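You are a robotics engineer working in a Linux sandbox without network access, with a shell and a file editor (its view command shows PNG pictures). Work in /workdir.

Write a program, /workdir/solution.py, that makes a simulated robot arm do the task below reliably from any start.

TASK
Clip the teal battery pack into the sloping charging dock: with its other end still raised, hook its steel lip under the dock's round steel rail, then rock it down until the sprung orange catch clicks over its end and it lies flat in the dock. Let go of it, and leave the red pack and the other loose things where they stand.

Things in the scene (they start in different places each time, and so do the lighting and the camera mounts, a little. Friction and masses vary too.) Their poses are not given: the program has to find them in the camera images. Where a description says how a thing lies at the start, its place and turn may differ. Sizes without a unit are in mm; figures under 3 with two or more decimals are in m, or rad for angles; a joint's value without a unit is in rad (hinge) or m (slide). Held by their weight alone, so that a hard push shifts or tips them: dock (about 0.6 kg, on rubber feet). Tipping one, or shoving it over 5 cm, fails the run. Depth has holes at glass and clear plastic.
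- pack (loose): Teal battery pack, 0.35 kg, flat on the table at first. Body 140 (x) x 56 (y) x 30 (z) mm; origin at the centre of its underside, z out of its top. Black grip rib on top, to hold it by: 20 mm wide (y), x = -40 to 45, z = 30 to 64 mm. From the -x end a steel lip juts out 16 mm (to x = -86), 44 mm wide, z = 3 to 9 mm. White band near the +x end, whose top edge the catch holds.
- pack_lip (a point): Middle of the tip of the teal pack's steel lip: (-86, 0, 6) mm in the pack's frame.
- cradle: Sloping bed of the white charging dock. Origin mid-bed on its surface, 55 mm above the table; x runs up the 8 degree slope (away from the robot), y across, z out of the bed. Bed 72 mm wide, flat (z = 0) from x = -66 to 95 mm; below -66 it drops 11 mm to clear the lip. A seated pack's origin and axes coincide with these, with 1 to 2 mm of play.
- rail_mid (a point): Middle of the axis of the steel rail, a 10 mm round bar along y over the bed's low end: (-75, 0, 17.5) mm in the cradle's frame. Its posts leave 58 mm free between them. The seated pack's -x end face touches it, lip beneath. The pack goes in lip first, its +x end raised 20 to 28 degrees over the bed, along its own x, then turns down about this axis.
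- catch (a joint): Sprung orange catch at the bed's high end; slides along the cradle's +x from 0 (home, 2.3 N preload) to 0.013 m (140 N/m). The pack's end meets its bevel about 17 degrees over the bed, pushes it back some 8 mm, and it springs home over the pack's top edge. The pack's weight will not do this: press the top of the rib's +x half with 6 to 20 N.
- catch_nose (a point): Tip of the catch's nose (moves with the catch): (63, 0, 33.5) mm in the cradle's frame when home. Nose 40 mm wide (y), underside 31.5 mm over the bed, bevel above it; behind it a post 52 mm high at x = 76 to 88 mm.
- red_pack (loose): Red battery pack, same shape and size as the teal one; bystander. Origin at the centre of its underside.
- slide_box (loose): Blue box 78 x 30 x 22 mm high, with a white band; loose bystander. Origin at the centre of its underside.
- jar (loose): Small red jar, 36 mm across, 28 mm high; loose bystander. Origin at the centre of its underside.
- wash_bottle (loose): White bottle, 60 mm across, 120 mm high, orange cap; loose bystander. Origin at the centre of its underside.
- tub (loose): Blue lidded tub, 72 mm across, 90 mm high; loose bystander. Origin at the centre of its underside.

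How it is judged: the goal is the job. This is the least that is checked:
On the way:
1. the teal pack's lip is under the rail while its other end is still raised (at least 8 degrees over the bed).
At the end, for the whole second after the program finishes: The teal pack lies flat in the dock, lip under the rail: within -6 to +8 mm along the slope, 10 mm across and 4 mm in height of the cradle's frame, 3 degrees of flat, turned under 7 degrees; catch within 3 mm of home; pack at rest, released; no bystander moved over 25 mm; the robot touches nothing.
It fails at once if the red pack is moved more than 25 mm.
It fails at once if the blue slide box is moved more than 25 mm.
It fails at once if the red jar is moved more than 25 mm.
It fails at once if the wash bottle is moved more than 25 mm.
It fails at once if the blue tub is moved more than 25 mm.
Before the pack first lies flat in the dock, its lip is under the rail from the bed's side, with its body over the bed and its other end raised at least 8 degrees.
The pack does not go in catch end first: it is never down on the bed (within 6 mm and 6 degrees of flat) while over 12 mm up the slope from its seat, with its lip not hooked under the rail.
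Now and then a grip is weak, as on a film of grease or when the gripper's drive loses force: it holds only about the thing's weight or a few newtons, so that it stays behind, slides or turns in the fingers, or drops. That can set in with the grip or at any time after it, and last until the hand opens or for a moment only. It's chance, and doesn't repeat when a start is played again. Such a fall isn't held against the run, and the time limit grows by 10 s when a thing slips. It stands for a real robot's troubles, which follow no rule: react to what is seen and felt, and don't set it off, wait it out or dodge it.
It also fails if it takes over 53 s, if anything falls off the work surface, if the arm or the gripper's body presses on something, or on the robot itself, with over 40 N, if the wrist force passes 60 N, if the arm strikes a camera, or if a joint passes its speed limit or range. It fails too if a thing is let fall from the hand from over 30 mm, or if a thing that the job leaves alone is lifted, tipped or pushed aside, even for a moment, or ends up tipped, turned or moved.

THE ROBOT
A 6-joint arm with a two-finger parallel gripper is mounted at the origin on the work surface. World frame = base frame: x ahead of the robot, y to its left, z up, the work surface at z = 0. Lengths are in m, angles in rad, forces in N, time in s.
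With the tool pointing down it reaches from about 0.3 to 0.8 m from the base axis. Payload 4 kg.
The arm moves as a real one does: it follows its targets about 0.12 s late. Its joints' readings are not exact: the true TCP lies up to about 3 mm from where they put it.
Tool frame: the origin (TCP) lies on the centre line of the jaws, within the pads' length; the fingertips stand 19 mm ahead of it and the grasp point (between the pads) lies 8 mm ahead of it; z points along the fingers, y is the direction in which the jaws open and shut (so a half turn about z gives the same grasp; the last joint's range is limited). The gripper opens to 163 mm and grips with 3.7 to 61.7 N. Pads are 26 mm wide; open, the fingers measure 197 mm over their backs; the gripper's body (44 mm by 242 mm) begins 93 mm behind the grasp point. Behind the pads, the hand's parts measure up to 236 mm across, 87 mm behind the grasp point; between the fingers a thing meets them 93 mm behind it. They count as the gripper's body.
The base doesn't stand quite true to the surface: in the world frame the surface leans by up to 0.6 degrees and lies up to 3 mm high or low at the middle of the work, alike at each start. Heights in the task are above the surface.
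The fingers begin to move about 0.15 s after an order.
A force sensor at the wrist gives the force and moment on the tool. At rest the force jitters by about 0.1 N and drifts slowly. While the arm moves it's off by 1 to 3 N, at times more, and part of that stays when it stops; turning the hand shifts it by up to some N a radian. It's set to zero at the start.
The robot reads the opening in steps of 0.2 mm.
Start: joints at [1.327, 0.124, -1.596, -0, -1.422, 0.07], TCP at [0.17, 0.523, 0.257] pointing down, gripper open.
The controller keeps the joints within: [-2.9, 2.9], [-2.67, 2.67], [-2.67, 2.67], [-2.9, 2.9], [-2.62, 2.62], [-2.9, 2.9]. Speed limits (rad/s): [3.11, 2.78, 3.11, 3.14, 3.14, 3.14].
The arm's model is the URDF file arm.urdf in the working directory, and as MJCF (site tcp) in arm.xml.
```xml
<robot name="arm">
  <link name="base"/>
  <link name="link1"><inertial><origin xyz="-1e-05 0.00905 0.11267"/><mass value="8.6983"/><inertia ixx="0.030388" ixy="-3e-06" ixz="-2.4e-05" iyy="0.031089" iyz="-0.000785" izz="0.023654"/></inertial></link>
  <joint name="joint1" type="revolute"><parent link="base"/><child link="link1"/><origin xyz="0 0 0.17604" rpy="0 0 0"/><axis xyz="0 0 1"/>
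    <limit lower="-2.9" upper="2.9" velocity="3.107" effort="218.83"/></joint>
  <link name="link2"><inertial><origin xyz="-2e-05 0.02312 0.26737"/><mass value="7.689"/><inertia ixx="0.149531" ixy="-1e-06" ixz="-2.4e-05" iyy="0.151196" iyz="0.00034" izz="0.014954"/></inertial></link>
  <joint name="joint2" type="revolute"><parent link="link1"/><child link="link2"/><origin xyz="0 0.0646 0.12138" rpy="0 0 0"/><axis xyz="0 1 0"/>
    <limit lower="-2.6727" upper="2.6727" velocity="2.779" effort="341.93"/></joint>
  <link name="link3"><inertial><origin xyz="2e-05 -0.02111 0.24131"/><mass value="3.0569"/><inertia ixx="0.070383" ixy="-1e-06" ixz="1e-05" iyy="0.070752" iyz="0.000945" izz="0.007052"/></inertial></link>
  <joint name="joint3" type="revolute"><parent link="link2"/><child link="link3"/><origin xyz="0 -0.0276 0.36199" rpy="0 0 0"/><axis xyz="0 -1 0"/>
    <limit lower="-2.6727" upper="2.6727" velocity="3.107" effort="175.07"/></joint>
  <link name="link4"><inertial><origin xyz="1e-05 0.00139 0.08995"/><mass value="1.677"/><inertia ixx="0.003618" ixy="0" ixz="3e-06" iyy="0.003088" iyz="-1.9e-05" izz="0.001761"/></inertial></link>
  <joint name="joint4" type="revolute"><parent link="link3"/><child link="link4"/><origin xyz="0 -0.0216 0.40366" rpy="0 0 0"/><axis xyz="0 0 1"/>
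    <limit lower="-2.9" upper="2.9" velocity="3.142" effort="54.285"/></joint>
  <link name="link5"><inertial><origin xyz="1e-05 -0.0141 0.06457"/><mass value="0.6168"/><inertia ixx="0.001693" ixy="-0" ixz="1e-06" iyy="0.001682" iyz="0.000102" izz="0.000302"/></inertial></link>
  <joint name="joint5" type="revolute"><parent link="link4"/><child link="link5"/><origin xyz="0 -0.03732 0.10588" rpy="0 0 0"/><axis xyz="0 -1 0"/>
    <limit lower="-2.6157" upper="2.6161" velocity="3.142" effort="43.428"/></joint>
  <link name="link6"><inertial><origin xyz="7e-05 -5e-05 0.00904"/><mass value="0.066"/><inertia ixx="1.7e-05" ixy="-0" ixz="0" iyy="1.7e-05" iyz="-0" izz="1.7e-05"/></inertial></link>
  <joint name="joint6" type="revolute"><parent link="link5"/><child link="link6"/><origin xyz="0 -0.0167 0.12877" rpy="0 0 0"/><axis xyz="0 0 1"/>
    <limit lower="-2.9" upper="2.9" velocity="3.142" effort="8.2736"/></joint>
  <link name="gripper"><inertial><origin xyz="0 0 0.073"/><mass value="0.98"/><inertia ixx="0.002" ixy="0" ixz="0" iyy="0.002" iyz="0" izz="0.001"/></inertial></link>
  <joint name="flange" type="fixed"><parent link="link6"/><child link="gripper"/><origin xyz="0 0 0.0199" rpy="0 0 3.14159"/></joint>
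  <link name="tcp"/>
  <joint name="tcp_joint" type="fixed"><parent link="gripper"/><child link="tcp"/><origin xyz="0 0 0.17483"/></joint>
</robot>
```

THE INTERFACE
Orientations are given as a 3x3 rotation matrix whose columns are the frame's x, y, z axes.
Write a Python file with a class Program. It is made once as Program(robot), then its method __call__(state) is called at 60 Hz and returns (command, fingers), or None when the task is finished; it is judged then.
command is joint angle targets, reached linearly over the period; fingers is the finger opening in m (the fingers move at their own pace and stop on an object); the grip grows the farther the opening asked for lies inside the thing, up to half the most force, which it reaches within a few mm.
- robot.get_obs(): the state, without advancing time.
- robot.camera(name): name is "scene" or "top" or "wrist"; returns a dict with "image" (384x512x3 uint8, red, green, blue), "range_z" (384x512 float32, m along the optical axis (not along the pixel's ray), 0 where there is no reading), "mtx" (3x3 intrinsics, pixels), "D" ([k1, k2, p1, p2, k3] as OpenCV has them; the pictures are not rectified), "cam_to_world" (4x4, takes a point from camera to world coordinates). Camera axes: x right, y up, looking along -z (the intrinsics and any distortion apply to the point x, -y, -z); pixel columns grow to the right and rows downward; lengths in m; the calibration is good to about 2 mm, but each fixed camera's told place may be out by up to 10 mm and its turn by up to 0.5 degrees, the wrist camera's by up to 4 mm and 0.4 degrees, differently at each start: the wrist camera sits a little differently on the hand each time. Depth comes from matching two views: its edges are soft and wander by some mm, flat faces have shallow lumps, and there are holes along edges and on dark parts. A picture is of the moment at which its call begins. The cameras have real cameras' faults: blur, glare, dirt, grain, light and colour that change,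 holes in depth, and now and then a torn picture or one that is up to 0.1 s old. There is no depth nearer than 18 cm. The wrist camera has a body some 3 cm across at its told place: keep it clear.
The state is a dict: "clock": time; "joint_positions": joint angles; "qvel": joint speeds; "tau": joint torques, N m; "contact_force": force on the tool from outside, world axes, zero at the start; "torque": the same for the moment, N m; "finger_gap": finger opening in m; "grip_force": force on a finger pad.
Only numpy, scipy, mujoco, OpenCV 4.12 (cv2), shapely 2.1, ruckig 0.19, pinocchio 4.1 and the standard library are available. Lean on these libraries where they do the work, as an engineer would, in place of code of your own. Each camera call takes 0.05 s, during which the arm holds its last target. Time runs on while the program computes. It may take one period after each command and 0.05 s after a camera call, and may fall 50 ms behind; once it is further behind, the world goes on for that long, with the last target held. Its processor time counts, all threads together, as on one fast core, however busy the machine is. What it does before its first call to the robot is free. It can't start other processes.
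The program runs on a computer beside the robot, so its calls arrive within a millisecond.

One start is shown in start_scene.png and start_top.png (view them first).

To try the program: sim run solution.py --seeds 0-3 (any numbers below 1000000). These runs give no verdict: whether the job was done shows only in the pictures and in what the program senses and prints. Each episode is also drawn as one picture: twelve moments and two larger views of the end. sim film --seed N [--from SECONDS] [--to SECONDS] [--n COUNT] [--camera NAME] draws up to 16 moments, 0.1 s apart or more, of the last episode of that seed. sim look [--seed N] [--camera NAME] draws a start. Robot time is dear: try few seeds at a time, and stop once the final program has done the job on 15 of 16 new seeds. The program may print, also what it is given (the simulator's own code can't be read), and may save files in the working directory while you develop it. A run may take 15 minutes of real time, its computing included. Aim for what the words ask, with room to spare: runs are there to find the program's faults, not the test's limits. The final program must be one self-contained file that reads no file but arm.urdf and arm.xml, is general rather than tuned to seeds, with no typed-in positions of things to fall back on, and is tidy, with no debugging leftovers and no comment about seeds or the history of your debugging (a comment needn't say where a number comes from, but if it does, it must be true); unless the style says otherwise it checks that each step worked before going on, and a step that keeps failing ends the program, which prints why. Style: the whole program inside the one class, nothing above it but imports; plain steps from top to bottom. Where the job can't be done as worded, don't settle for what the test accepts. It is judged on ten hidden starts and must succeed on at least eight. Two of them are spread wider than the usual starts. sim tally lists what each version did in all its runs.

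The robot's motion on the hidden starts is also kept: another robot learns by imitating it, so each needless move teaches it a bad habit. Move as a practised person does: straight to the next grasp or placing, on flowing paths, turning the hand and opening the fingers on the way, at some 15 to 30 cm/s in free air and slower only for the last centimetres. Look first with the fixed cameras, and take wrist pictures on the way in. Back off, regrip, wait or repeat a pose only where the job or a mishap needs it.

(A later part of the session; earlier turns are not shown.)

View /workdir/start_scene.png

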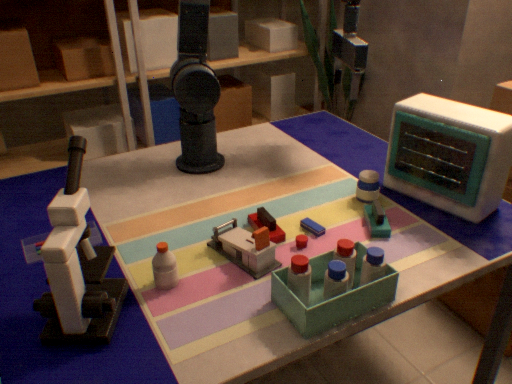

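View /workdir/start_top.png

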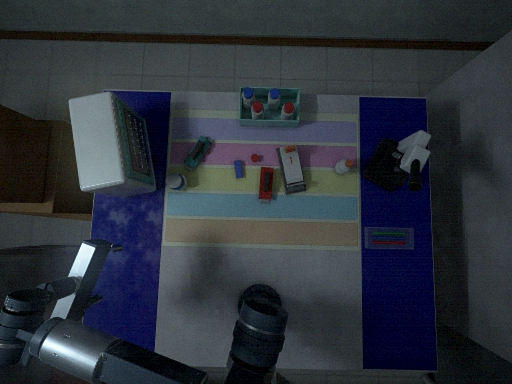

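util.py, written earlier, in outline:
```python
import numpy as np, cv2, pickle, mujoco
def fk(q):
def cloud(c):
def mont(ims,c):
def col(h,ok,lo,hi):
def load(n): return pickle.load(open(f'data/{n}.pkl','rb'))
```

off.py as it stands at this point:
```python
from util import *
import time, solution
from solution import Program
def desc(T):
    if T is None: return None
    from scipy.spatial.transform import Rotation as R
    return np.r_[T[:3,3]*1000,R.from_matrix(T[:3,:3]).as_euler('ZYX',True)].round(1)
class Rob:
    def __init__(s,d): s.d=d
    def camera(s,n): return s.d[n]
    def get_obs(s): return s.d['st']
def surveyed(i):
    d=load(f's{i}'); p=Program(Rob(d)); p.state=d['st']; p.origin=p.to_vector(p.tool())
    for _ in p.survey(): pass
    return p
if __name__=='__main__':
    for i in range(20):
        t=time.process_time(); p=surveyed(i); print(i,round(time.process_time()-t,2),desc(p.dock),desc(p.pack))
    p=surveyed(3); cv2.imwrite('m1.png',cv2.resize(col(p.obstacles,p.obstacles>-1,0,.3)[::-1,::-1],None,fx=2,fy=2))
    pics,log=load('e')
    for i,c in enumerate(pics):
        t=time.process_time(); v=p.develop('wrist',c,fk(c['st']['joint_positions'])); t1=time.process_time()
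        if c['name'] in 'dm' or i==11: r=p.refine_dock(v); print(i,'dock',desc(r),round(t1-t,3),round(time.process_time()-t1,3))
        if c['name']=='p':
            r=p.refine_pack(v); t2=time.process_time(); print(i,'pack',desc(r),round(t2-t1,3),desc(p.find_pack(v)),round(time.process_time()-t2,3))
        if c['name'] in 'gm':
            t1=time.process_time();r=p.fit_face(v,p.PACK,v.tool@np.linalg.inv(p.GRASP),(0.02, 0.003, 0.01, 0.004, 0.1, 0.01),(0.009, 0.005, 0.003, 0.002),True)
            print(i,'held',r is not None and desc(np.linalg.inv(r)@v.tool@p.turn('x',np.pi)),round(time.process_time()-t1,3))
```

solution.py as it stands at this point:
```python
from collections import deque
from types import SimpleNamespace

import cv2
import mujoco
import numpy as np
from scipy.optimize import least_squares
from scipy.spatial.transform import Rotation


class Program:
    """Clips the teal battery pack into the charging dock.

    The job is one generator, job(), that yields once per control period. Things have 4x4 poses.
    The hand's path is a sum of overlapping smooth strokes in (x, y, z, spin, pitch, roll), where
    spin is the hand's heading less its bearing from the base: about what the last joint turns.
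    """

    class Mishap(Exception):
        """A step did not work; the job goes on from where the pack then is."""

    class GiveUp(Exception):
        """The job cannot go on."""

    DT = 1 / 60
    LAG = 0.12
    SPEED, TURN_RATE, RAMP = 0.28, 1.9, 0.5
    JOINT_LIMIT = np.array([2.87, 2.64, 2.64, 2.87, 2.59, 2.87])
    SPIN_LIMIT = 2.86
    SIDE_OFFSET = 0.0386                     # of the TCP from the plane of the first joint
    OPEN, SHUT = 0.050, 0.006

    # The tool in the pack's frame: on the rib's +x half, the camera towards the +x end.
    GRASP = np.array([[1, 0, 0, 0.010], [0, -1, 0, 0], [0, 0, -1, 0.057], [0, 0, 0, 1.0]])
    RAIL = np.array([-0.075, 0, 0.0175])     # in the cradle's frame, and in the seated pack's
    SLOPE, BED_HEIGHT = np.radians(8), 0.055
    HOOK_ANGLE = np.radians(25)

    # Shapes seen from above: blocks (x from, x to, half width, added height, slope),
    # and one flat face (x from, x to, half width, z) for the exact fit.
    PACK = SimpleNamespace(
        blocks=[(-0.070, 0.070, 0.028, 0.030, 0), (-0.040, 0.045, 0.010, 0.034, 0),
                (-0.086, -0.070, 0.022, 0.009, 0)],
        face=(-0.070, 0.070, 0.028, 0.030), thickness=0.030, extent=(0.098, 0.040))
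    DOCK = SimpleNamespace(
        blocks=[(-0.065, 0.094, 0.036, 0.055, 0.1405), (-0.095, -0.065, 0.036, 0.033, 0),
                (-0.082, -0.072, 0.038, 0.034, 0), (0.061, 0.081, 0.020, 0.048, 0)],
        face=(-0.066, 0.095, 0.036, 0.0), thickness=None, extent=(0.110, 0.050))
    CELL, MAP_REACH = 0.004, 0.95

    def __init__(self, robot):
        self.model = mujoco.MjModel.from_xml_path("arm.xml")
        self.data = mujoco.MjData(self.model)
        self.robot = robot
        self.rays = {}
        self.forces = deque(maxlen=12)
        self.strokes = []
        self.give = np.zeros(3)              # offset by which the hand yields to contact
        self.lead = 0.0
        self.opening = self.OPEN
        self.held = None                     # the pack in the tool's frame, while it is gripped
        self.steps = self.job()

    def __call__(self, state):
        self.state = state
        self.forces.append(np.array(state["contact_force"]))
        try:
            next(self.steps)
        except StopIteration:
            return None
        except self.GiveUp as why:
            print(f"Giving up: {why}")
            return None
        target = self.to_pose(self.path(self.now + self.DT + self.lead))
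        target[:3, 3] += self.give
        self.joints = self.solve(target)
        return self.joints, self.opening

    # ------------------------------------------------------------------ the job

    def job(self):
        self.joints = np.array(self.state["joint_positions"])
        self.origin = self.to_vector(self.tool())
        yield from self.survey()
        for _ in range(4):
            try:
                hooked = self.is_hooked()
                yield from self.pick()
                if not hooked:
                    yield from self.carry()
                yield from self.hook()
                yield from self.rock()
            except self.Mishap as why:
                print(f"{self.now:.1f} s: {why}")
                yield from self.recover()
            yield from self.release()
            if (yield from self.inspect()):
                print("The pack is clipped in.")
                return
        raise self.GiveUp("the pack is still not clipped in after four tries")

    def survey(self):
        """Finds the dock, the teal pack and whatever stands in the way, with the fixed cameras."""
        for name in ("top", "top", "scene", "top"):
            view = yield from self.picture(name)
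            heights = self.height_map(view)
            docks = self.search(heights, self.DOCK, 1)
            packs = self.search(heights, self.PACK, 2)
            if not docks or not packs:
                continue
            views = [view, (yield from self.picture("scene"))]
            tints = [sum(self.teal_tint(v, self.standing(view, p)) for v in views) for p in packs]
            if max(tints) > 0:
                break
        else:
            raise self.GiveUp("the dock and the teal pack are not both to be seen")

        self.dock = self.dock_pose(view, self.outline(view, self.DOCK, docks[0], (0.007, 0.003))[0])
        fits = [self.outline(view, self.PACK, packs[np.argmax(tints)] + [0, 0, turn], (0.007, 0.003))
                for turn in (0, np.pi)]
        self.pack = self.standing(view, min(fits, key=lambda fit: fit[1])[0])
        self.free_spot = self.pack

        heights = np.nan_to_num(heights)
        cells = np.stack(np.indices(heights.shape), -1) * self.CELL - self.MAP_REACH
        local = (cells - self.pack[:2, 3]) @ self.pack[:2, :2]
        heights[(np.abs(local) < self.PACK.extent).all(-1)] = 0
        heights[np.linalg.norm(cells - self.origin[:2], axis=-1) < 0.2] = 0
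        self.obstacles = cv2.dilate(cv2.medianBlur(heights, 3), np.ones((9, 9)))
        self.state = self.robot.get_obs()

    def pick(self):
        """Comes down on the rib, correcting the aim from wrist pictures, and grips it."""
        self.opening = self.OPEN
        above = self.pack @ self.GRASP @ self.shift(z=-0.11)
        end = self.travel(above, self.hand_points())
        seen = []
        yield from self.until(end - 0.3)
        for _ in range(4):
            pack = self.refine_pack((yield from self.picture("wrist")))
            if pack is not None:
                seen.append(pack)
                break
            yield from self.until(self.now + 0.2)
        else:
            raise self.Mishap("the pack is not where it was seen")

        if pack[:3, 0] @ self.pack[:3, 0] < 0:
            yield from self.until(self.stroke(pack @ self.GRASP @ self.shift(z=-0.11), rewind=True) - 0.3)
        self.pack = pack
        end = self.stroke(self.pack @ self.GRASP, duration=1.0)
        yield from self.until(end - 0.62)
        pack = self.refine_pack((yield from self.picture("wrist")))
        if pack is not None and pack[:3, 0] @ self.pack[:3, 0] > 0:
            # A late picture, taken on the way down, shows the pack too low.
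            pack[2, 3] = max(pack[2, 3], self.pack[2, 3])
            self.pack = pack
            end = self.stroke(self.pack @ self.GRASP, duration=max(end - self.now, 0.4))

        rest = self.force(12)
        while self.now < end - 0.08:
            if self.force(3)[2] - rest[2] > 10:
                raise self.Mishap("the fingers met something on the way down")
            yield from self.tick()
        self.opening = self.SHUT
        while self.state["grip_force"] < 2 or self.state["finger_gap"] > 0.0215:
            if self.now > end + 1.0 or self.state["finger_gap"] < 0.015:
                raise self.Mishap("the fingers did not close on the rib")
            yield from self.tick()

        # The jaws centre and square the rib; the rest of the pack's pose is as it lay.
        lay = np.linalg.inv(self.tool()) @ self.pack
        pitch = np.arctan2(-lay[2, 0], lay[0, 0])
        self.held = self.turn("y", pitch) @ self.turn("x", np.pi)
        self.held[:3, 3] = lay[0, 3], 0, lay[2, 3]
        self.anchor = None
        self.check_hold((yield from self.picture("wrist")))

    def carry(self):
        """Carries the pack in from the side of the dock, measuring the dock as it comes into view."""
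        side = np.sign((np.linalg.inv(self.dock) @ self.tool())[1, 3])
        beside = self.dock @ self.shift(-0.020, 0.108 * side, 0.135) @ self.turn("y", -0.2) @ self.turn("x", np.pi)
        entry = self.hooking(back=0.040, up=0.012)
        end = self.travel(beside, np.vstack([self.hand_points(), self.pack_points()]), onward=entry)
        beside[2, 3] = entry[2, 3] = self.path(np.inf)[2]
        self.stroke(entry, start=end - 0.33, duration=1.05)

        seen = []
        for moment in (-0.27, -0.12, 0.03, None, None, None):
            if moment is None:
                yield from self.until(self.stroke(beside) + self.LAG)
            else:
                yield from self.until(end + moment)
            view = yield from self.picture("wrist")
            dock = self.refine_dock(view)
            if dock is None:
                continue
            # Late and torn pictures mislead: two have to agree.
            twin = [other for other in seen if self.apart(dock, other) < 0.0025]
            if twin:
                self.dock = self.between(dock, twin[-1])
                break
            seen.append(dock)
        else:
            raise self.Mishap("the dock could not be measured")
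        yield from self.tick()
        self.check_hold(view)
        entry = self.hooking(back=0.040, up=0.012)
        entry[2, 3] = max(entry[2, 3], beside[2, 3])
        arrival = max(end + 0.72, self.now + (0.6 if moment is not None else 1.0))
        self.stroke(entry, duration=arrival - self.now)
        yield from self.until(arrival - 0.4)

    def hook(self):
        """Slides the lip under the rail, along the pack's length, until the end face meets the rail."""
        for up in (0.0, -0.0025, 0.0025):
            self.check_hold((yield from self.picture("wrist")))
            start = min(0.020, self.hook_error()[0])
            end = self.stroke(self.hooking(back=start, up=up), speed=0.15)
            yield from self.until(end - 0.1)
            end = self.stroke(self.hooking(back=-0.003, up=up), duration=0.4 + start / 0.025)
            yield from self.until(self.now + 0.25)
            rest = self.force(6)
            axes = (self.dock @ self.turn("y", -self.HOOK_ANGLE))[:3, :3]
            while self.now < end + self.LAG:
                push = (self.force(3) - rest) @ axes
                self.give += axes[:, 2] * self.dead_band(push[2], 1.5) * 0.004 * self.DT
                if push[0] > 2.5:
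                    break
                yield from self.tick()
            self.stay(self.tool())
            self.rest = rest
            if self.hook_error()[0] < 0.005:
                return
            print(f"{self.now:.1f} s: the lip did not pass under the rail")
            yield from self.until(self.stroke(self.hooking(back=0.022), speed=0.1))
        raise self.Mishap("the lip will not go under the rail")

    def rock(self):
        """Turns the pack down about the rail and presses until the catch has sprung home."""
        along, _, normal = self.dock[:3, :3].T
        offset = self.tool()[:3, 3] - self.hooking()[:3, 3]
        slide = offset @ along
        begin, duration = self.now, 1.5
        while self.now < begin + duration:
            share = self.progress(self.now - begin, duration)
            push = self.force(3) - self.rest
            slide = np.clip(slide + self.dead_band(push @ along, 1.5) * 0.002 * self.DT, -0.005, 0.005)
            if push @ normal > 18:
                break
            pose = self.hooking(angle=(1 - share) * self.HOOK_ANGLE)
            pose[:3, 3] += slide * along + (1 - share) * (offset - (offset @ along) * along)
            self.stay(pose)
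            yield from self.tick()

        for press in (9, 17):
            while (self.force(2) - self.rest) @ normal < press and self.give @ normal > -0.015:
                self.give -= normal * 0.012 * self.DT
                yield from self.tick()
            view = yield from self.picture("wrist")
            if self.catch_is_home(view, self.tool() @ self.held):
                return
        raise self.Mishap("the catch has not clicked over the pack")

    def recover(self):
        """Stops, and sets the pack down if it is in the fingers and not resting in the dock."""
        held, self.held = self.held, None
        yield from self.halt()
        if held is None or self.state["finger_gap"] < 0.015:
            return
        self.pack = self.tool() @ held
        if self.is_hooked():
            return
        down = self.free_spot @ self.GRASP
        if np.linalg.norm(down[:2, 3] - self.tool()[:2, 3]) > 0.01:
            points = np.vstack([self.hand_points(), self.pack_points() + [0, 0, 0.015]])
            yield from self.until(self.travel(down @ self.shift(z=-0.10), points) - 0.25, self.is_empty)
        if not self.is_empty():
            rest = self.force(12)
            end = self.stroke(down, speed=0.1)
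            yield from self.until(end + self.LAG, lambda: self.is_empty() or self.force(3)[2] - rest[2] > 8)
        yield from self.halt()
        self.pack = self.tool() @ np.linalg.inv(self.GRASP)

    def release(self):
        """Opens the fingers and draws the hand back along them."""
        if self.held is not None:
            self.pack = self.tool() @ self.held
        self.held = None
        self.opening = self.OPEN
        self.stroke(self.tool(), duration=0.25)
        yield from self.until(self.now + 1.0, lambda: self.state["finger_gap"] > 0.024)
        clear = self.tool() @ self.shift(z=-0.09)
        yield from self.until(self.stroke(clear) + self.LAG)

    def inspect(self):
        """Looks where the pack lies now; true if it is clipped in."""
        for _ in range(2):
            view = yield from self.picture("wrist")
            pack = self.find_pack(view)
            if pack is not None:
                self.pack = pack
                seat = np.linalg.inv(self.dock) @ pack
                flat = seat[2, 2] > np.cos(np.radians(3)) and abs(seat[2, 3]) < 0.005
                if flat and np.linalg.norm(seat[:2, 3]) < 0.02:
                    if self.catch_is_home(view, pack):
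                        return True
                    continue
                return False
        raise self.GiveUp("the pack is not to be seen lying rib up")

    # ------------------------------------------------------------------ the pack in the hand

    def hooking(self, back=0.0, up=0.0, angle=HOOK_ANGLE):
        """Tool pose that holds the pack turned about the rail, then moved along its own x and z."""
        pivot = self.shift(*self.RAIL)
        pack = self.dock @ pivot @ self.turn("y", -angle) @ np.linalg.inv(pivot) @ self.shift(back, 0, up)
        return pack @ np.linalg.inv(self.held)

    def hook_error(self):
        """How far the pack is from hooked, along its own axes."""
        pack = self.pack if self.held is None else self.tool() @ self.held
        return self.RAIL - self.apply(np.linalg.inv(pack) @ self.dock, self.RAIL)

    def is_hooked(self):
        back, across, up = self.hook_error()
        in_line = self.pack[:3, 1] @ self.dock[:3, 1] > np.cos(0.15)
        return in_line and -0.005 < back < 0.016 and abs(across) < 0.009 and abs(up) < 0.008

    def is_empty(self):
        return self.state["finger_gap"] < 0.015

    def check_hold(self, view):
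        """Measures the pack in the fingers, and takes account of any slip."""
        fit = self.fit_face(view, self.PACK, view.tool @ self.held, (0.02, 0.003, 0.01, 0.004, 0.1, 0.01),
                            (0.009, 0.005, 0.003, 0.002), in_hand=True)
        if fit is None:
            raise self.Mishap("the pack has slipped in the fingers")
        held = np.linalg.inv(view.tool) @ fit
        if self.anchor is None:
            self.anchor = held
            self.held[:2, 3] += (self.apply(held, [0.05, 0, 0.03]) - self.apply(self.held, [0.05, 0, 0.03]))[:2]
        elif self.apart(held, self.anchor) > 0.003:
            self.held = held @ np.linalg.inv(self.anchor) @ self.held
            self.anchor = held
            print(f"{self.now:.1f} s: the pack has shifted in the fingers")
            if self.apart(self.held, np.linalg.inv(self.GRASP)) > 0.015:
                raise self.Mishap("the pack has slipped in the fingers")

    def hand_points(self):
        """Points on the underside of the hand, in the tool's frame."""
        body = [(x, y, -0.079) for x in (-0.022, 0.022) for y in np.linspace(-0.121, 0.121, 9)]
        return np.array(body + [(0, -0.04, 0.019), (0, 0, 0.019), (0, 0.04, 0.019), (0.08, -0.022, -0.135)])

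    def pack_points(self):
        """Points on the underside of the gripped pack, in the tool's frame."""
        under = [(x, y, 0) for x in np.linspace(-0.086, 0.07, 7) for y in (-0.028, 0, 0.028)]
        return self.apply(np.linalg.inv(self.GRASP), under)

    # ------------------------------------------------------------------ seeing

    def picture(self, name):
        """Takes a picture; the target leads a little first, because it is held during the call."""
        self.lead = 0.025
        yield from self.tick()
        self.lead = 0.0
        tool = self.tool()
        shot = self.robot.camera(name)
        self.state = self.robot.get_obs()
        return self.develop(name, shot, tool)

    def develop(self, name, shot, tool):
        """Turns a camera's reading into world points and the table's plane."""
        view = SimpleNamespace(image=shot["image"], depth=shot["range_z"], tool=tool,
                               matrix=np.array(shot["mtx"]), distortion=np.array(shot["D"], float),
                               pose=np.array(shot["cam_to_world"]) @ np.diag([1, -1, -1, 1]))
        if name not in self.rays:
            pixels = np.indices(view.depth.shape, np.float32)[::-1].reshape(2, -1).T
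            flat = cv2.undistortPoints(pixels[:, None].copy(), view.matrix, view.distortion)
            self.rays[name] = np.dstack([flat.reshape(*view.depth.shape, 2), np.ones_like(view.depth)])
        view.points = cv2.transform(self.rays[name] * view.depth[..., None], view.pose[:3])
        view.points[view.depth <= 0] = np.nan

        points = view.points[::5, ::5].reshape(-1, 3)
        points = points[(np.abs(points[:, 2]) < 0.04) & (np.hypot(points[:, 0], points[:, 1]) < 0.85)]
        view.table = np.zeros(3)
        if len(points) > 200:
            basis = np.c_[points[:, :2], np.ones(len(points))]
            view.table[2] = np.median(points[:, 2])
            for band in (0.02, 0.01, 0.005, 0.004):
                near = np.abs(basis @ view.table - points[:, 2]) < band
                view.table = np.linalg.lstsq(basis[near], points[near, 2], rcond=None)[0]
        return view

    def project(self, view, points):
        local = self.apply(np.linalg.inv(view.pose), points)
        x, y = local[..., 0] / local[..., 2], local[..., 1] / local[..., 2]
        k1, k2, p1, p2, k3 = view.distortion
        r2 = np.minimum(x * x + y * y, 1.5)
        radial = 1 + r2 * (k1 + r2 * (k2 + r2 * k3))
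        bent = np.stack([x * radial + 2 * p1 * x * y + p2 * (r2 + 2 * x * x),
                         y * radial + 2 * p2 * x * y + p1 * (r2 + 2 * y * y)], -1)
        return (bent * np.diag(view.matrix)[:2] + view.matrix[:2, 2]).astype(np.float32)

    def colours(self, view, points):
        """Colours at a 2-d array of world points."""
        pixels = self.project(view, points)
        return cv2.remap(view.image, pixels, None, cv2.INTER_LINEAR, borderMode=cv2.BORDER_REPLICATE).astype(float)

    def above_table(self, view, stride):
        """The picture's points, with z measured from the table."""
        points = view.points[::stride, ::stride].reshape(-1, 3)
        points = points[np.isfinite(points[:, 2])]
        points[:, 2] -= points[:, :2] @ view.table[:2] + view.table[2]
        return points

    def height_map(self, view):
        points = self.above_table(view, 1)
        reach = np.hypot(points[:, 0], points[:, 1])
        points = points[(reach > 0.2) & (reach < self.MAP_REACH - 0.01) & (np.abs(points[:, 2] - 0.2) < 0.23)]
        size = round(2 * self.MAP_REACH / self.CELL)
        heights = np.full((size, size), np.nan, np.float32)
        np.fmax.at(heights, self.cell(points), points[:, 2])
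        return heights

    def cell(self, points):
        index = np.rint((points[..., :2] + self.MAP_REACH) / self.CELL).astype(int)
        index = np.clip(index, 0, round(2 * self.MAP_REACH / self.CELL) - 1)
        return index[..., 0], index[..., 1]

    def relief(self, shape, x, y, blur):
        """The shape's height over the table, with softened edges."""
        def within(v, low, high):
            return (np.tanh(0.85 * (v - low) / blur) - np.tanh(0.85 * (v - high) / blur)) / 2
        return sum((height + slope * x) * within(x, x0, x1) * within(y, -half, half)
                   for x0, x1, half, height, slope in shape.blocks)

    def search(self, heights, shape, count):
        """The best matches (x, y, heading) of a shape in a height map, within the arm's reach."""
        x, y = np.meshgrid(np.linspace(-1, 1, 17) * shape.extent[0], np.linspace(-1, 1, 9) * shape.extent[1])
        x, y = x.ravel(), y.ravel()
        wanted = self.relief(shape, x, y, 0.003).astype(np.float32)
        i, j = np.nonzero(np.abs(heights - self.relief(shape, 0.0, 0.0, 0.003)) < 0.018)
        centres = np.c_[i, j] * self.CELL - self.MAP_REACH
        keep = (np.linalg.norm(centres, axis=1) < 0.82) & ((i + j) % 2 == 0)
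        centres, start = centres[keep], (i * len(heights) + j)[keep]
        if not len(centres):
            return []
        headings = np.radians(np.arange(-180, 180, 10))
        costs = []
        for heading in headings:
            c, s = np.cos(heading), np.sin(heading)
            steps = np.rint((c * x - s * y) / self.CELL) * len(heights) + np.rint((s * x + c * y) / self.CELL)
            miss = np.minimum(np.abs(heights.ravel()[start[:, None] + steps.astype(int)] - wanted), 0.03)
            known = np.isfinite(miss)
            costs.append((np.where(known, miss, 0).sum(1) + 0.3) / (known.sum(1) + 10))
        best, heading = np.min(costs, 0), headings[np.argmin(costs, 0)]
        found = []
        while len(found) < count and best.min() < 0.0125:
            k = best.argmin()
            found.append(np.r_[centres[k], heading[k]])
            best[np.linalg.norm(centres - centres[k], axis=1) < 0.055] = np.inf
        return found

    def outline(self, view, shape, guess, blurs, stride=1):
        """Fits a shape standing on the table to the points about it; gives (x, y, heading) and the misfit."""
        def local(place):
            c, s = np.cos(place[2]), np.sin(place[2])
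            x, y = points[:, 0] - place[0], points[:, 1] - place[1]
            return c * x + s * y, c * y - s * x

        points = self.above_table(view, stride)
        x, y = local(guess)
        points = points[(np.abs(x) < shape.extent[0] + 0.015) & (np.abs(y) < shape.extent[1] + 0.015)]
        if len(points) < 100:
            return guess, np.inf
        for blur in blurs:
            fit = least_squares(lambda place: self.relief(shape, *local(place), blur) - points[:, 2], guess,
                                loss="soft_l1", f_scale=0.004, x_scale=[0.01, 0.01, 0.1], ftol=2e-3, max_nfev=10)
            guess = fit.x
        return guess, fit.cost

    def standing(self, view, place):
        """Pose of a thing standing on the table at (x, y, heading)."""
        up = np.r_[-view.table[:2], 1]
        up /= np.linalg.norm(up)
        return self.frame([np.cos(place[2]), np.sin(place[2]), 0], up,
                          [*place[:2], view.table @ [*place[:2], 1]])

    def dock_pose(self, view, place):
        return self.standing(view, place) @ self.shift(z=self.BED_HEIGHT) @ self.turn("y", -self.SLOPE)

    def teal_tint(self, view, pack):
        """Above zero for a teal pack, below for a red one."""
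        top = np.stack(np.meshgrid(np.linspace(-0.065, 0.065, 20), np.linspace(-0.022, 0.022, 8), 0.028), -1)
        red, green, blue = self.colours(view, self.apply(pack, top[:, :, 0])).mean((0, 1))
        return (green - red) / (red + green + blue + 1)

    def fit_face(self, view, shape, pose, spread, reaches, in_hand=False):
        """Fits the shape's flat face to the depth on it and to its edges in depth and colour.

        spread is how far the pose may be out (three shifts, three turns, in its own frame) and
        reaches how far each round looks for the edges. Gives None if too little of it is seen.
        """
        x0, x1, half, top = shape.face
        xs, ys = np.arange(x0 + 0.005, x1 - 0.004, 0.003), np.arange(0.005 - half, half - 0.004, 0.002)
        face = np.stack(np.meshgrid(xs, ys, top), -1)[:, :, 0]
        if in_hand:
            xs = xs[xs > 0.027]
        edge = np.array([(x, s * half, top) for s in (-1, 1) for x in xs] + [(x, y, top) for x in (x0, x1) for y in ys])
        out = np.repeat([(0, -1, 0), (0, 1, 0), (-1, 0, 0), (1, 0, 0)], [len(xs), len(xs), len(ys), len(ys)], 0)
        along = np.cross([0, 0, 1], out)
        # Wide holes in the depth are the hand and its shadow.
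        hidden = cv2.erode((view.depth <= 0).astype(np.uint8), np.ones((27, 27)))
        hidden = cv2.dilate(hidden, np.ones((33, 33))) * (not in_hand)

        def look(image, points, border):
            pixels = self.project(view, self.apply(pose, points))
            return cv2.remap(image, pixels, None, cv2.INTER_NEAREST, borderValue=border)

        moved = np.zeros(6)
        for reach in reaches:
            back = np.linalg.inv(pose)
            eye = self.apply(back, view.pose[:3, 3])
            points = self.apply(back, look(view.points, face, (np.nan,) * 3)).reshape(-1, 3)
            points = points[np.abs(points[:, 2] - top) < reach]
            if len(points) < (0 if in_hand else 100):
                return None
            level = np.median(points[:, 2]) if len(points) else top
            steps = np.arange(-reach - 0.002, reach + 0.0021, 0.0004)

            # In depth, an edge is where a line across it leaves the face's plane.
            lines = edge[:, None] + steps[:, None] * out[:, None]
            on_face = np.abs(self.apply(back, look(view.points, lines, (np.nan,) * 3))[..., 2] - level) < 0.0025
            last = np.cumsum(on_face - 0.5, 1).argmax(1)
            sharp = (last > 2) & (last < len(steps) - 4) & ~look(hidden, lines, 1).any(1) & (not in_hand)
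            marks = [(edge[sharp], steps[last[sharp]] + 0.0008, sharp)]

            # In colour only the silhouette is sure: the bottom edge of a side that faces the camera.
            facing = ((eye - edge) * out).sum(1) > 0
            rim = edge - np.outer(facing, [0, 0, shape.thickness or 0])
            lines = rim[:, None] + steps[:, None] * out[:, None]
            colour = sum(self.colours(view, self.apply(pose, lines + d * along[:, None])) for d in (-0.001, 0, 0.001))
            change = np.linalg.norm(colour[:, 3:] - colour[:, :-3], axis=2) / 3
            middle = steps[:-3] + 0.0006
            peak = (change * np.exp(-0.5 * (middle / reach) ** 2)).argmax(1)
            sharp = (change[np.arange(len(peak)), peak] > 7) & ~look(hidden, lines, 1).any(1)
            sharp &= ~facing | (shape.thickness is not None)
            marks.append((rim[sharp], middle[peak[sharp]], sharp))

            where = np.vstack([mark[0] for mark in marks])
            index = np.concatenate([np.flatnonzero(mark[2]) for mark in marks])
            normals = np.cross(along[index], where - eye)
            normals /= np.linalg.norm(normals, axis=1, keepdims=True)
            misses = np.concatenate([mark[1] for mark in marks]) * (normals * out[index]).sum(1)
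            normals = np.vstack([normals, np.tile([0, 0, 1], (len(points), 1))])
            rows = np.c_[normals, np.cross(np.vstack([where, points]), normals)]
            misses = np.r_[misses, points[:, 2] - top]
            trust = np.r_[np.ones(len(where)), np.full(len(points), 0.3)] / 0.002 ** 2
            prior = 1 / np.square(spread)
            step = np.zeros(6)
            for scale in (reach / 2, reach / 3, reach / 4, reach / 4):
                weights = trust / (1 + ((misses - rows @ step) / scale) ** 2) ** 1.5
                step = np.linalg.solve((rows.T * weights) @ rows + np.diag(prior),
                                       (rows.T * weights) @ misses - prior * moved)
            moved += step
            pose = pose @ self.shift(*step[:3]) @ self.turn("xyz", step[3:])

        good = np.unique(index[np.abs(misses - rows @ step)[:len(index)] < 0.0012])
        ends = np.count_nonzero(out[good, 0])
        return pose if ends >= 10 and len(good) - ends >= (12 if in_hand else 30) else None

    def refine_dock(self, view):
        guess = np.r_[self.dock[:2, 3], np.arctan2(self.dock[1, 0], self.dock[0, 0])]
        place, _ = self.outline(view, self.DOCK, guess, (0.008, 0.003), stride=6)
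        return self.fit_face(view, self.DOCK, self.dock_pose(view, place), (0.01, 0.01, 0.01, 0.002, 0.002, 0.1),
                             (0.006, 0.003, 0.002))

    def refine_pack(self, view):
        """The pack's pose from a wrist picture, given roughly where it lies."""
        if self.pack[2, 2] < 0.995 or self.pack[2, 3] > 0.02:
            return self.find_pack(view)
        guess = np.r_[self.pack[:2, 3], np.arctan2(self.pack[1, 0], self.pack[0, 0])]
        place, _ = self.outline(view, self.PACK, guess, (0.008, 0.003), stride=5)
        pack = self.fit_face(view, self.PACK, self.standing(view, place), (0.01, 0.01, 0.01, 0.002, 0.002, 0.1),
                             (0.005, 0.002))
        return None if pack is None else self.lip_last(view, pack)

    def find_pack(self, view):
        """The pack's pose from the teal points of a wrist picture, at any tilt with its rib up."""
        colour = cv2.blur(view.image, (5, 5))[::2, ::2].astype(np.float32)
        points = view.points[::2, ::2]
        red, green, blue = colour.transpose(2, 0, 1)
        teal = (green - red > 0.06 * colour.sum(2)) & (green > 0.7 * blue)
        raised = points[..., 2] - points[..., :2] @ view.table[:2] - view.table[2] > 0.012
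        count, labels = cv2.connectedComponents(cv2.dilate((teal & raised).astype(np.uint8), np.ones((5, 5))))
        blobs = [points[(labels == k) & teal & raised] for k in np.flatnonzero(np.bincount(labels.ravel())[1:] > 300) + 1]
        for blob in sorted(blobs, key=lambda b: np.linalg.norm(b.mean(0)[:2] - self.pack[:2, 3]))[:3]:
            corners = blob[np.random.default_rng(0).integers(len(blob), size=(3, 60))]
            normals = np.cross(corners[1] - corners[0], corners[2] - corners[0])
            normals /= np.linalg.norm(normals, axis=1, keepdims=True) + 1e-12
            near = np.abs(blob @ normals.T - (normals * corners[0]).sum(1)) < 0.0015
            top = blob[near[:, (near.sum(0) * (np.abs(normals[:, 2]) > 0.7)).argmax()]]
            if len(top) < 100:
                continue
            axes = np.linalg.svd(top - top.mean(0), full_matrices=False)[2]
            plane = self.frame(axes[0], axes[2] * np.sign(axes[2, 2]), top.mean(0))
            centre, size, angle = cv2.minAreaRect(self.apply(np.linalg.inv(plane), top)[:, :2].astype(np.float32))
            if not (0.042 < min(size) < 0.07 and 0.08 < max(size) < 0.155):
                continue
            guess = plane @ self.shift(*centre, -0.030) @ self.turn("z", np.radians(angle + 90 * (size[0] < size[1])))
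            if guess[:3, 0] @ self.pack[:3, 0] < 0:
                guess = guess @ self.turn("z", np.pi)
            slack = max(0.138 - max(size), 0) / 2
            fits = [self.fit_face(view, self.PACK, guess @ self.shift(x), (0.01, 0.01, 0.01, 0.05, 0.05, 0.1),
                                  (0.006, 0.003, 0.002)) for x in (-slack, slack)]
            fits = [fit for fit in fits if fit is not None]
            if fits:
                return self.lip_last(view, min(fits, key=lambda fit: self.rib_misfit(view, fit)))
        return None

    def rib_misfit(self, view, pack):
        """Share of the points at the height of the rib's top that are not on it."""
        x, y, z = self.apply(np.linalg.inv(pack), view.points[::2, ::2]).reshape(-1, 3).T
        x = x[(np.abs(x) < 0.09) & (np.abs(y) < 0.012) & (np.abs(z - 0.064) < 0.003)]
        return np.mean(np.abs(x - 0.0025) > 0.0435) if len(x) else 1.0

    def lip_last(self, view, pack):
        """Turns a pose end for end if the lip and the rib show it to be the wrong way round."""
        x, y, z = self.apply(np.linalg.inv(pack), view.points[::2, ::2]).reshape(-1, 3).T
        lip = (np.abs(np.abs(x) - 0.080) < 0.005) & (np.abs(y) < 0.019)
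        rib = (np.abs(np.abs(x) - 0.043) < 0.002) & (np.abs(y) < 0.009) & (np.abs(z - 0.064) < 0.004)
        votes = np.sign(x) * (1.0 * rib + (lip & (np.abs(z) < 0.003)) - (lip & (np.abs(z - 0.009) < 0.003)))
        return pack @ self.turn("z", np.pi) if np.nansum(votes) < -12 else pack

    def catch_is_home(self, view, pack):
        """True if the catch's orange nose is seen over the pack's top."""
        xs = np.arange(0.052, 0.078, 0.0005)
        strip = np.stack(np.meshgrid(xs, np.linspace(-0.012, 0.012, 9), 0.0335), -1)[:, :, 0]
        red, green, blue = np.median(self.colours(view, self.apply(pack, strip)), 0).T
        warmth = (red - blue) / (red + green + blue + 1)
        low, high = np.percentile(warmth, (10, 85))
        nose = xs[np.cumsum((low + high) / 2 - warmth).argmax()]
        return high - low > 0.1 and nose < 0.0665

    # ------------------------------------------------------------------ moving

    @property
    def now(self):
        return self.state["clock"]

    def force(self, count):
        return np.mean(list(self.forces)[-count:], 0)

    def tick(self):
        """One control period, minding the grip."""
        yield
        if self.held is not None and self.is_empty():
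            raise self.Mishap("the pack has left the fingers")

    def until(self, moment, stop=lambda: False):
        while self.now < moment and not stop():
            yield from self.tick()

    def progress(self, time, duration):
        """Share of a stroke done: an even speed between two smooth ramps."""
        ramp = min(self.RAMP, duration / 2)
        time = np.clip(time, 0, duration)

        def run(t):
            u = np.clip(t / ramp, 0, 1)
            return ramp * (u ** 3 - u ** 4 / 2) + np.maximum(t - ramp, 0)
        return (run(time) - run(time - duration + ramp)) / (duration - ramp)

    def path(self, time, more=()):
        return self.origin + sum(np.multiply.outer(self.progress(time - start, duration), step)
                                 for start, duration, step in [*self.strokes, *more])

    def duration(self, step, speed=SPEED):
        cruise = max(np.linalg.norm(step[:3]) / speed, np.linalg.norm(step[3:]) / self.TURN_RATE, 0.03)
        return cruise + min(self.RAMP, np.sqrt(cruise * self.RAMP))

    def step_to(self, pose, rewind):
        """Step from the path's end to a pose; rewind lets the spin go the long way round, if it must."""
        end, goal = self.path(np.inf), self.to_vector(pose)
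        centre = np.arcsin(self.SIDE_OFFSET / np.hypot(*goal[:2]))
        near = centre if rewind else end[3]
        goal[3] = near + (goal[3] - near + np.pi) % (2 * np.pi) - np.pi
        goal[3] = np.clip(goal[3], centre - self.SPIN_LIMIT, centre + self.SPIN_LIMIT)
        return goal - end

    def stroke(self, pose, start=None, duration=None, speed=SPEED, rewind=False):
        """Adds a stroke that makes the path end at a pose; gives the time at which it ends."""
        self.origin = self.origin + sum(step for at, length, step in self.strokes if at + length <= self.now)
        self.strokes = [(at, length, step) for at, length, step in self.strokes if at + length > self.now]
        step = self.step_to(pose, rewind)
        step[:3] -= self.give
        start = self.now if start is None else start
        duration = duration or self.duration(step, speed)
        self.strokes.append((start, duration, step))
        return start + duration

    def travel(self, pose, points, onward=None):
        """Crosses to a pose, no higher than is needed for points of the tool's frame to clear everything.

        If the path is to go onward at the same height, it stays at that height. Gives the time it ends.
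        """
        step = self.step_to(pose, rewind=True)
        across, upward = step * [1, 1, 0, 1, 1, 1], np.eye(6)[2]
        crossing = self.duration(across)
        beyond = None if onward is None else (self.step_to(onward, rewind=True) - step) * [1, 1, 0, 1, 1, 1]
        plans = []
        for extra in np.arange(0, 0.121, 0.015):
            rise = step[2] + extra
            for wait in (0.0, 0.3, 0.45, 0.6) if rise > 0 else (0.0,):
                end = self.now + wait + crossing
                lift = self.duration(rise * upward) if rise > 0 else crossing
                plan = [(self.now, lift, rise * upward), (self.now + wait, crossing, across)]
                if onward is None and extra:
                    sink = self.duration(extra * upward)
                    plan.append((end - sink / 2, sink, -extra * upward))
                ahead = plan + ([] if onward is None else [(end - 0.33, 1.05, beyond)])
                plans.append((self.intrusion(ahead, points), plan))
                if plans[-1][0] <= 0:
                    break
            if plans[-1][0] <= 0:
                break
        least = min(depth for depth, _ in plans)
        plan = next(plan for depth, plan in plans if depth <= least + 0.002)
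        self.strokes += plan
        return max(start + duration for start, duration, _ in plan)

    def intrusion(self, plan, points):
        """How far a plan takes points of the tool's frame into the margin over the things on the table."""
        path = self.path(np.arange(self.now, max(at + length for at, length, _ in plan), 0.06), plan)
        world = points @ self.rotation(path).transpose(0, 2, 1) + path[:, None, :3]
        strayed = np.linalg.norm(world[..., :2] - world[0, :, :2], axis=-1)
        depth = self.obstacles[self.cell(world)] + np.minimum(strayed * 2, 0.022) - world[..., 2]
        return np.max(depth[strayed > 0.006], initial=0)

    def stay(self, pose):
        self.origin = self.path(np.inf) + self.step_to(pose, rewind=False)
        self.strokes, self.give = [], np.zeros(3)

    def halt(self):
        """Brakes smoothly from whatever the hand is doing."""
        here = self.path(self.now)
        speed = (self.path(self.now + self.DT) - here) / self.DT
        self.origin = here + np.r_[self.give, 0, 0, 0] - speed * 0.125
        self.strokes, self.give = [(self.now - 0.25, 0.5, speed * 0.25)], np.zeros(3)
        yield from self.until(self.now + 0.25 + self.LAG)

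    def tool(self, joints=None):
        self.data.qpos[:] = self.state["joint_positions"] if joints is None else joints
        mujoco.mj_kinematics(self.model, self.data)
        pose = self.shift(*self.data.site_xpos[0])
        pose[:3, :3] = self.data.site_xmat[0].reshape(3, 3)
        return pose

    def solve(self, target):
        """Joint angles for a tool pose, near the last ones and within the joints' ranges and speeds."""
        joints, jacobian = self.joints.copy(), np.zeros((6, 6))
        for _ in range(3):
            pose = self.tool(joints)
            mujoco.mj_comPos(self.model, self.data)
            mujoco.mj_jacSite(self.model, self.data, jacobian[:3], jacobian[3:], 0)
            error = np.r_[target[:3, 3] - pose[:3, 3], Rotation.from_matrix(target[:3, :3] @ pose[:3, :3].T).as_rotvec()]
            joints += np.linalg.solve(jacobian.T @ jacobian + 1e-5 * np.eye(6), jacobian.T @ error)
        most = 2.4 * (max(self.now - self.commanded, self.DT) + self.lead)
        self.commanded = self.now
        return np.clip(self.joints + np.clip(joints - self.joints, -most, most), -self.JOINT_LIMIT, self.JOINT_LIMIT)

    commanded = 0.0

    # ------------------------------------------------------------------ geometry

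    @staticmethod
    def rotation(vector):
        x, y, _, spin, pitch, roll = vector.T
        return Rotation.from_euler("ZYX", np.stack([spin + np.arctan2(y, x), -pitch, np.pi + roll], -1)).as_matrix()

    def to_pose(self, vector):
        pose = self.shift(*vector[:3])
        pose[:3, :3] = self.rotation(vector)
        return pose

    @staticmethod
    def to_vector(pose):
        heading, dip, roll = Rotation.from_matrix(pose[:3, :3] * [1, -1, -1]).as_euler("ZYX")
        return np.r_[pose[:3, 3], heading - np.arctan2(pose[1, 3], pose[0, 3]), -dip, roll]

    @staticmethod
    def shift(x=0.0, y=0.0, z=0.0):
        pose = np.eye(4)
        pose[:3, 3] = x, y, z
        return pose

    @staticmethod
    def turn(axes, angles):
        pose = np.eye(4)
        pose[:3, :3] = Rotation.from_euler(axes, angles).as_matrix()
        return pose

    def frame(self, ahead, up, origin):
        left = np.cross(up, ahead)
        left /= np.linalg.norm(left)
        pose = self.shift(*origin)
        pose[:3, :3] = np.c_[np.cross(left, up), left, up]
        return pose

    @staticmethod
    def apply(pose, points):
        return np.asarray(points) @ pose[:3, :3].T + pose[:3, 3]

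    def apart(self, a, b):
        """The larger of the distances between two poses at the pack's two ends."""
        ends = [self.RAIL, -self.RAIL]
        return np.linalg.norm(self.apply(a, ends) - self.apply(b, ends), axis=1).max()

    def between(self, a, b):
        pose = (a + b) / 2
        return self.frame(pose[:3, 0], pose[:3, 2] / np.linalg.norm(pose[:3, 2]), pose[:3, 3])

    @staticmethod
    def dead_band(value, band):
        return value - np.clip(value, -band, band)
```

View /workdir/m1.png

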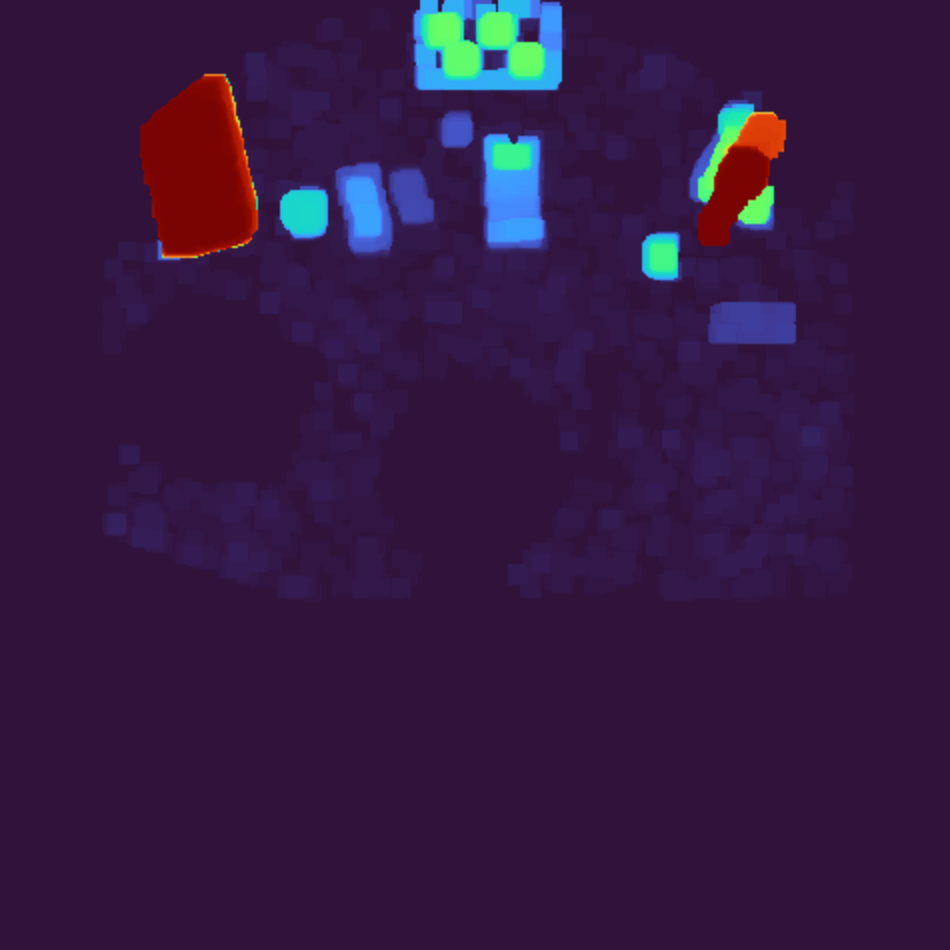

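```bash
cd /workdir; python3 - <<'E'
s=open('solution.py').read()
a=s.index('    def check_hold(self, view):'); b=s.index('    def hand_points')
s=s[:a]+'''    def check_hold(self, view):
        """Compares the pack in the fingers with how it lay when gripped, and takes account of any slip."""
        seen = self.see_held(view)
        if seen is None or self.apart(seen, self.anchor) > 0.003:
            view = yield from self.picture("wrist")
            seen = self.see_held(view)
        if seen is None:
            x, y, z = self.apply(np.linalg.inv(view.tool @ self.held), view.points).reshape(-1, 3).T
            z = z[(np.abs(x - 0.045) < 0.02) & (np.abs(y) < 0.025) & (np.abs(z - 0.03) < 0.02)]
            if len(z) < 300 or abs(np.median(z) - 0.03) > 0.002:
                raise self.Mishap("the pack has slipped in the fingers")
        elif self.apart(seen, self.anchor) > 0.003:
            self.held, self.anchor = seen @ np.linalg.inv(self.anchor) @ self.held, seen
            if self.apart(self.held, np.linalg.inv(self.GRASP)) > 0.015:
                raise self.Mishap("the pack has slipped in the fingers")
            print(f"{self.now:.1f} s: the pack has shifted a little in the fingers")

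    def see_held(self, view):
        """The gripped pack's pose in the tool's frame, or None."""
        guess = view.tool @ self.held
        xs = np.arange(0.046, 0.100, 0.001)
        strip = np.stack(np.meshgrid(xs, [-0.022, -0.019, 0.014, 0.018, 0.022], 0.03), -1)[:, :, 0]
        red, green, blue = np.median(self.colours(view, self.apply(guess, strip)), 0).T
        tint = (green - red) / (red + green + blue + 1)
        end = xs[np.cumsum(tint - (tint[:6].mean() + tint[-6:].mean()) / 2).argmax()]
        if tint[:6].mean() - tint[-6:].mean() > 0.05:
            guess = guess @ self.shift(end - 0.072)
        fit = self.fit_face(view, self.PACK, guess, (0.02, 0.003, 0.01, 0.004, 0.1, 0.01),
                            (0.008, 0.004, 0.003, 0.002), in_hand=True)
        return None if fit is None else np.linalg.inv(view.tool) @ fit

'''+s[b:]
s=s.replace('''        self.anchor = None
        self.check_hold((yield from self.picture("wrist")))
''','''        self.anchor = self.held
        seen = self.see_held((yield from self.picture("wrist")))
        if seen is not None and self.apart(seen, self.held) < 0.012:
            top = [0.045, 0, 0.03]
            self.held = self.shift(*(self.apply(seen, top) - self.apply(self.held, top))[:2]) @ self.held
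            self.anchor = seen
''')
s=s.replace("        self.check_hold(view)\n","        yield from self.check_hold(view)\n").replace('            self.check_hold((yield','            yield from self.check_hold((yield')
s=s.replace('''            fits = [fit for fit in fits if fit is not None]
            if fits:
                return self.lip_last(view, min(fits, key=lambda fit: self.rib_misfit(view, fit)))
''','''            fits = [self.lip_last(view, fit) for fit in fits if fit is not None]
            misfits = [self.rib_misfit(view, fit) for fit in fits]
            if fits and min(misfits) < 0.1:
                return fits[np.argmin(misfits)]
''').replace("if len(x) else 1.0","if len(x) else 0.09")
open('solution.py','w').write(s)
s=open('off.py').read()
s=s.replace("r=p.fit_face(v,p.PACK,v.tool@np.linalg.inv(p.GRASP),(0.02, 0.003, 0.01, 0.004, 0.1, 0.01),(0.009, 0.005, 0.003, 0.002),True)","p.held=np.linalg.inv(p.GRASP);r=p.see_held(v)").replace("inv(r)@v.tool@","inv(r)@").replace("range(20)","range(0)")
open('off.py','w').write(s)
E
cat > dbg_tail.py <<'E'

import pickle, time
Base=Program
class Program(Base):
    def __init__(s,robot):
        super().__init__(robot); s.log=[]; s.pics=[]; s.ev=[]; s.key=int(time.time()*1e6)%10**10; s.last=None
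    def D(s,T):
        if T is None: return None
        return ' '.join(f'{v:.1f}' for v in np.r_[T[:3,3]*1000,Rotation.from_matrix(T[:3,:3]).as_euler('ZYX',True)])
    def say(s,*a): print(f'[{s.now:.2f}]',*a)
    def __call__(s,st):
        if s.last is not None and st['clock']-s.last>.021: print(f'   gap {st["clock"]-s.last:.3f} at {st["clock"]:.2f}')
        out=super().__call__(st); s.last=s.now
        if out is None:
            print('KEY',s.key); pickle.dump((s.pics,s.log,s.ev),open(f'data/r{s.key}.pkl','wb'))
        else:
            out=s.tamper(out)
            s.log.append(dict(st,cmd=out[0].copy(),f=out[1],tc=s.now,held=s.held,dock=getattr(s,'dock',None)))
        return out
    def tamper(s,out): return out
    def develop(s,name,shot,tool):
        s.pics.append(dict(shot,name=name,tool=tool,t=s.now,held=s.held,pack=getattr(s,'pack',None),dock=getattr(s,'dock',None))); return super().develop(name,shot,tool)
    def refine_dock(s,v): r=super().refine_dock(v); s.say('dock',s.D(r),'| tool y %.0f'%(1000*(np.linalg.inv(s.dock)@v.tool)[1,3])); return r
    def refine_pack(s,v): r=super().refine_pack(v); s.say('pack',s.D(r)); return r
    def find_pack(s,v): r=super().find_pack(v); s.say('found (dock frame)',r is not None and s.D(np.linalg.inv(s.dock)@r)); return r
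    def see_held(s,v): r=super().see_held(v); F=s.turn('x',np.pi); s.say('held',r is not None and s.D(np.linalg.inv(r)@F),'| was',s.D(np.linalg.inv(s.held)@F)); return r
    def catch_is_home(s,v,p): r=super().catch_is_home(v,p); s.say('catch',r,s.D(np.linalg.inv(s.dock)@p)); return r
def _wrap(n):
    def f(s,*a):
        s.ev.append((s.now,n))
        if n=='rock': s.say('hook err',(s.hook_error()*1000).round(1))
        return (yield from getattr(Base,n)(s,*a))
    setattr(Program,n,f)
for _n in 'pick carry hook rock recover release inspect'.split(): _wrap(_n)
E
cat > dev.sh <<'E'
#!/bin/bash
cat solution.py dbg_tail.py $2 > dev.py; sim run dev.py --seeds $1 | tee dev.log
python3 - <<'P'
import re,os
for blk in re.split(r'(?m)^(?=seed \d+: )',open('dev.log').read()):
    m=re.match(r'seed (\d+):',blk); k=re.search(r'KEY (\d+)',blk)
    if m and k: os.rename(f'data/r{k[1]}.pkl',f'data/run{m[1]}.pkl')
P
E
chmod +x dev.sh
cat > show.py <<'E'
from util import *
import sys
from solution import Program
pics,log,ev=load('run'+sys.argv[1]); print([(round(t,2),n) for t,n in ev])
t0=float(sys.argv[2]) if len(sys.argv)>2 else 0; t1=float(sys.argv[3]) if len(sys.argv)>3 else 99
log=[l for l in log if t0<=l['clock']<=t1]
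t=np.array([l['clock'] for l in log]); g=lambda k:np.array([l[k] for l in log])
T=np.array([fk(q) for q in g('joint_positions')]); p=T[:,:3,3]; pc=np.array([fk(q)[:3,3] for q in g('cmd')])
D=log[-1]['dock']; e=(p-np.array([np.interp(t-.12,g('tc')+1/60,pc[:,k]) for k in range(3)]).T)@D[:3,:3]
piv=np.array([Program.apply(np.linalg.inv(l['dock'])@Tt@l['held'],Program.RAIL)-Program.RAIL if l['held'] is not None else [0,0,0] for l,Tt in zip(log,T)])
cv2.imwrite('m1.png',plot([('z',p[:,2]),('speed',np.linalg.norm(np.gradient(p,t,axis=0),axis=1)),('qvel',g('qvel')),('track err mm (dock)',np.clip(e*1000,-6,6)),('pivot mm',np.clip(piv*1000,-8,20)),('F dock',g('contact_force')@D[:3,:3]),('gap mm, grip',np.c_[np.minimum(g('finger_gap')*1000,55),g('grip_force')])],t,Hh=190))
ims=[]
for c in pics:
    if c['name']=='wrist' and t0<=c['t']<=t1:
        im=c['image'][...,::-1].copy(); cv2.putText(im,f"{c['t']:.2f}",(5,20),0,.7,(0,255,255),2); ims.append(im)
cv2.imwrite('m2.png',mont(ims,4))
E
OMP_NUM_THREADS=1 python3 off.py; ./dev.sh 3
```

```text
0 dock [563.3 -66.8  58.3   2.5  -7.7   0.6] 0.019 0.015
1 dock [563.5 -67.4  58.4   2.6  -7.7   0.7] 0.003 0.015
2 dock [563.5 -66.8  57.8   2.8  -7.7   0.8] 0.003 0.015
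3 dock [562.  -67.3  58.1   2.6  -7.7   0.5] 0.003 0.017
4 dock None 0.003 0.016
5 pack [ 598.2 -274.7    1.8   72.8   -0.1    0.5] 0.013 [ 598.2 -274.7    1.8   72.7   -0.1    0.5] 0.021
6 pack [ 598.5 -274.8    1.8   72.8   -0.1    0.5] 0.011 [ 598.3 -274.6    1.8   72.7   -0.3    0.6] 0.019
7 pack None 0.011 [ 591.1 -301.3    1.9 -106.2    0.    -0.7] 0.019
8 held [-3.1  0.  55.4  0.   1.3 -0. ] 0.007
9 held [-2.  -0.1 55.5  0.   1.5 -0. ] 0.007
10 dock [562.2 -67.8  58.7   2.5  -7.7   0.3] 0.003 0.016
10 held [-2.2 -0.5 55.6  0.   1.6  0. ] 0.007
11 dock [562.3 -67.9  58.7   2.5  -7.7   0.2] 0.003 0.016
11 held [-2.6 -0.5 55.4  0.1  1.5  0. ] 0.006
12 held [-1.5 -0.5 56.   0.   2.5 -0. ] 0.007
seed 3: ran (13.82 s, 0.23 s of it while the program computed)
  peaks (forces smoothed over 0.04 s; joint_speed as a share of its limit): {'wrist_N': 23.3, 'joint_speed': 0.52}
  printed:
       gap 0.100 at 0.17
    [3.81] pack 598.5 -274.7 1.8 73.4 -0.2 0.5
    [4.26] pack 598.1 -274.6 1.8 72.6 -0.2 0.5
    [5.16] held 16.5 -0.3 59.5 -0.0 3.2 -0.0 | was 9.7 -0.0 57.6 0.0 0.0 0.0
    [6.47] dock 562.0 -68.5 58.7 2.7 -7.7 0.5 | tool y -121
    [6.62] dock 561.9 -68.2 58.6 2.8 -7.7 0.3 | tool y -108
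    [6.64] held 10.8 -0.8 58.1 -0.0 0.9 -0.0 | was 14.9 -0.3 57.6 0.0 0.0 0.0
    [6.71] held 16.0 -0.7 59.3 -0.1 3.0 -0.0 | was 14.9 -0.3 57.6 0.0 0.0 0.0
    [7.06] held 11.0 -0.5 58.1 -0.0 1.0 -0.0 | was 14.9 -0.3 57.6 0.0 0.0 0.0
    [7.12] held False | was 14.9 -0.3 57.6 0.0 0.0 0.0
    [8.94] hook err [-2.8 -0.   0. ]
    [10.81] catch False -2.1 -0.2 -1.2 0.0 -0.2 -0.0
    [10.89] catch False -2.0 -0.3 -1.2 0.0 -0.1 -0.0
    10.9 s: the catch has not clicked over the pack
    [12.39] found (dock frame) 6.6 0.7 -0.8 -179.7 -0.2 -0.3
    [12.39] catch False 6.6 0.7 -0.8 -179.7 -0.2 -0.3
    [12.46] found (dock frame) 2.6 0.5 -0.9 0.7 -0.0 -0.1
    [12.46] catch True 2.6 0.5 -0.9 0.7 -0.0 -0.1
    The pack is clipped in.
    KEY 4053974657
seed 3 drawn, picture: /workdir/pics/film_24_3.png
1 run
```

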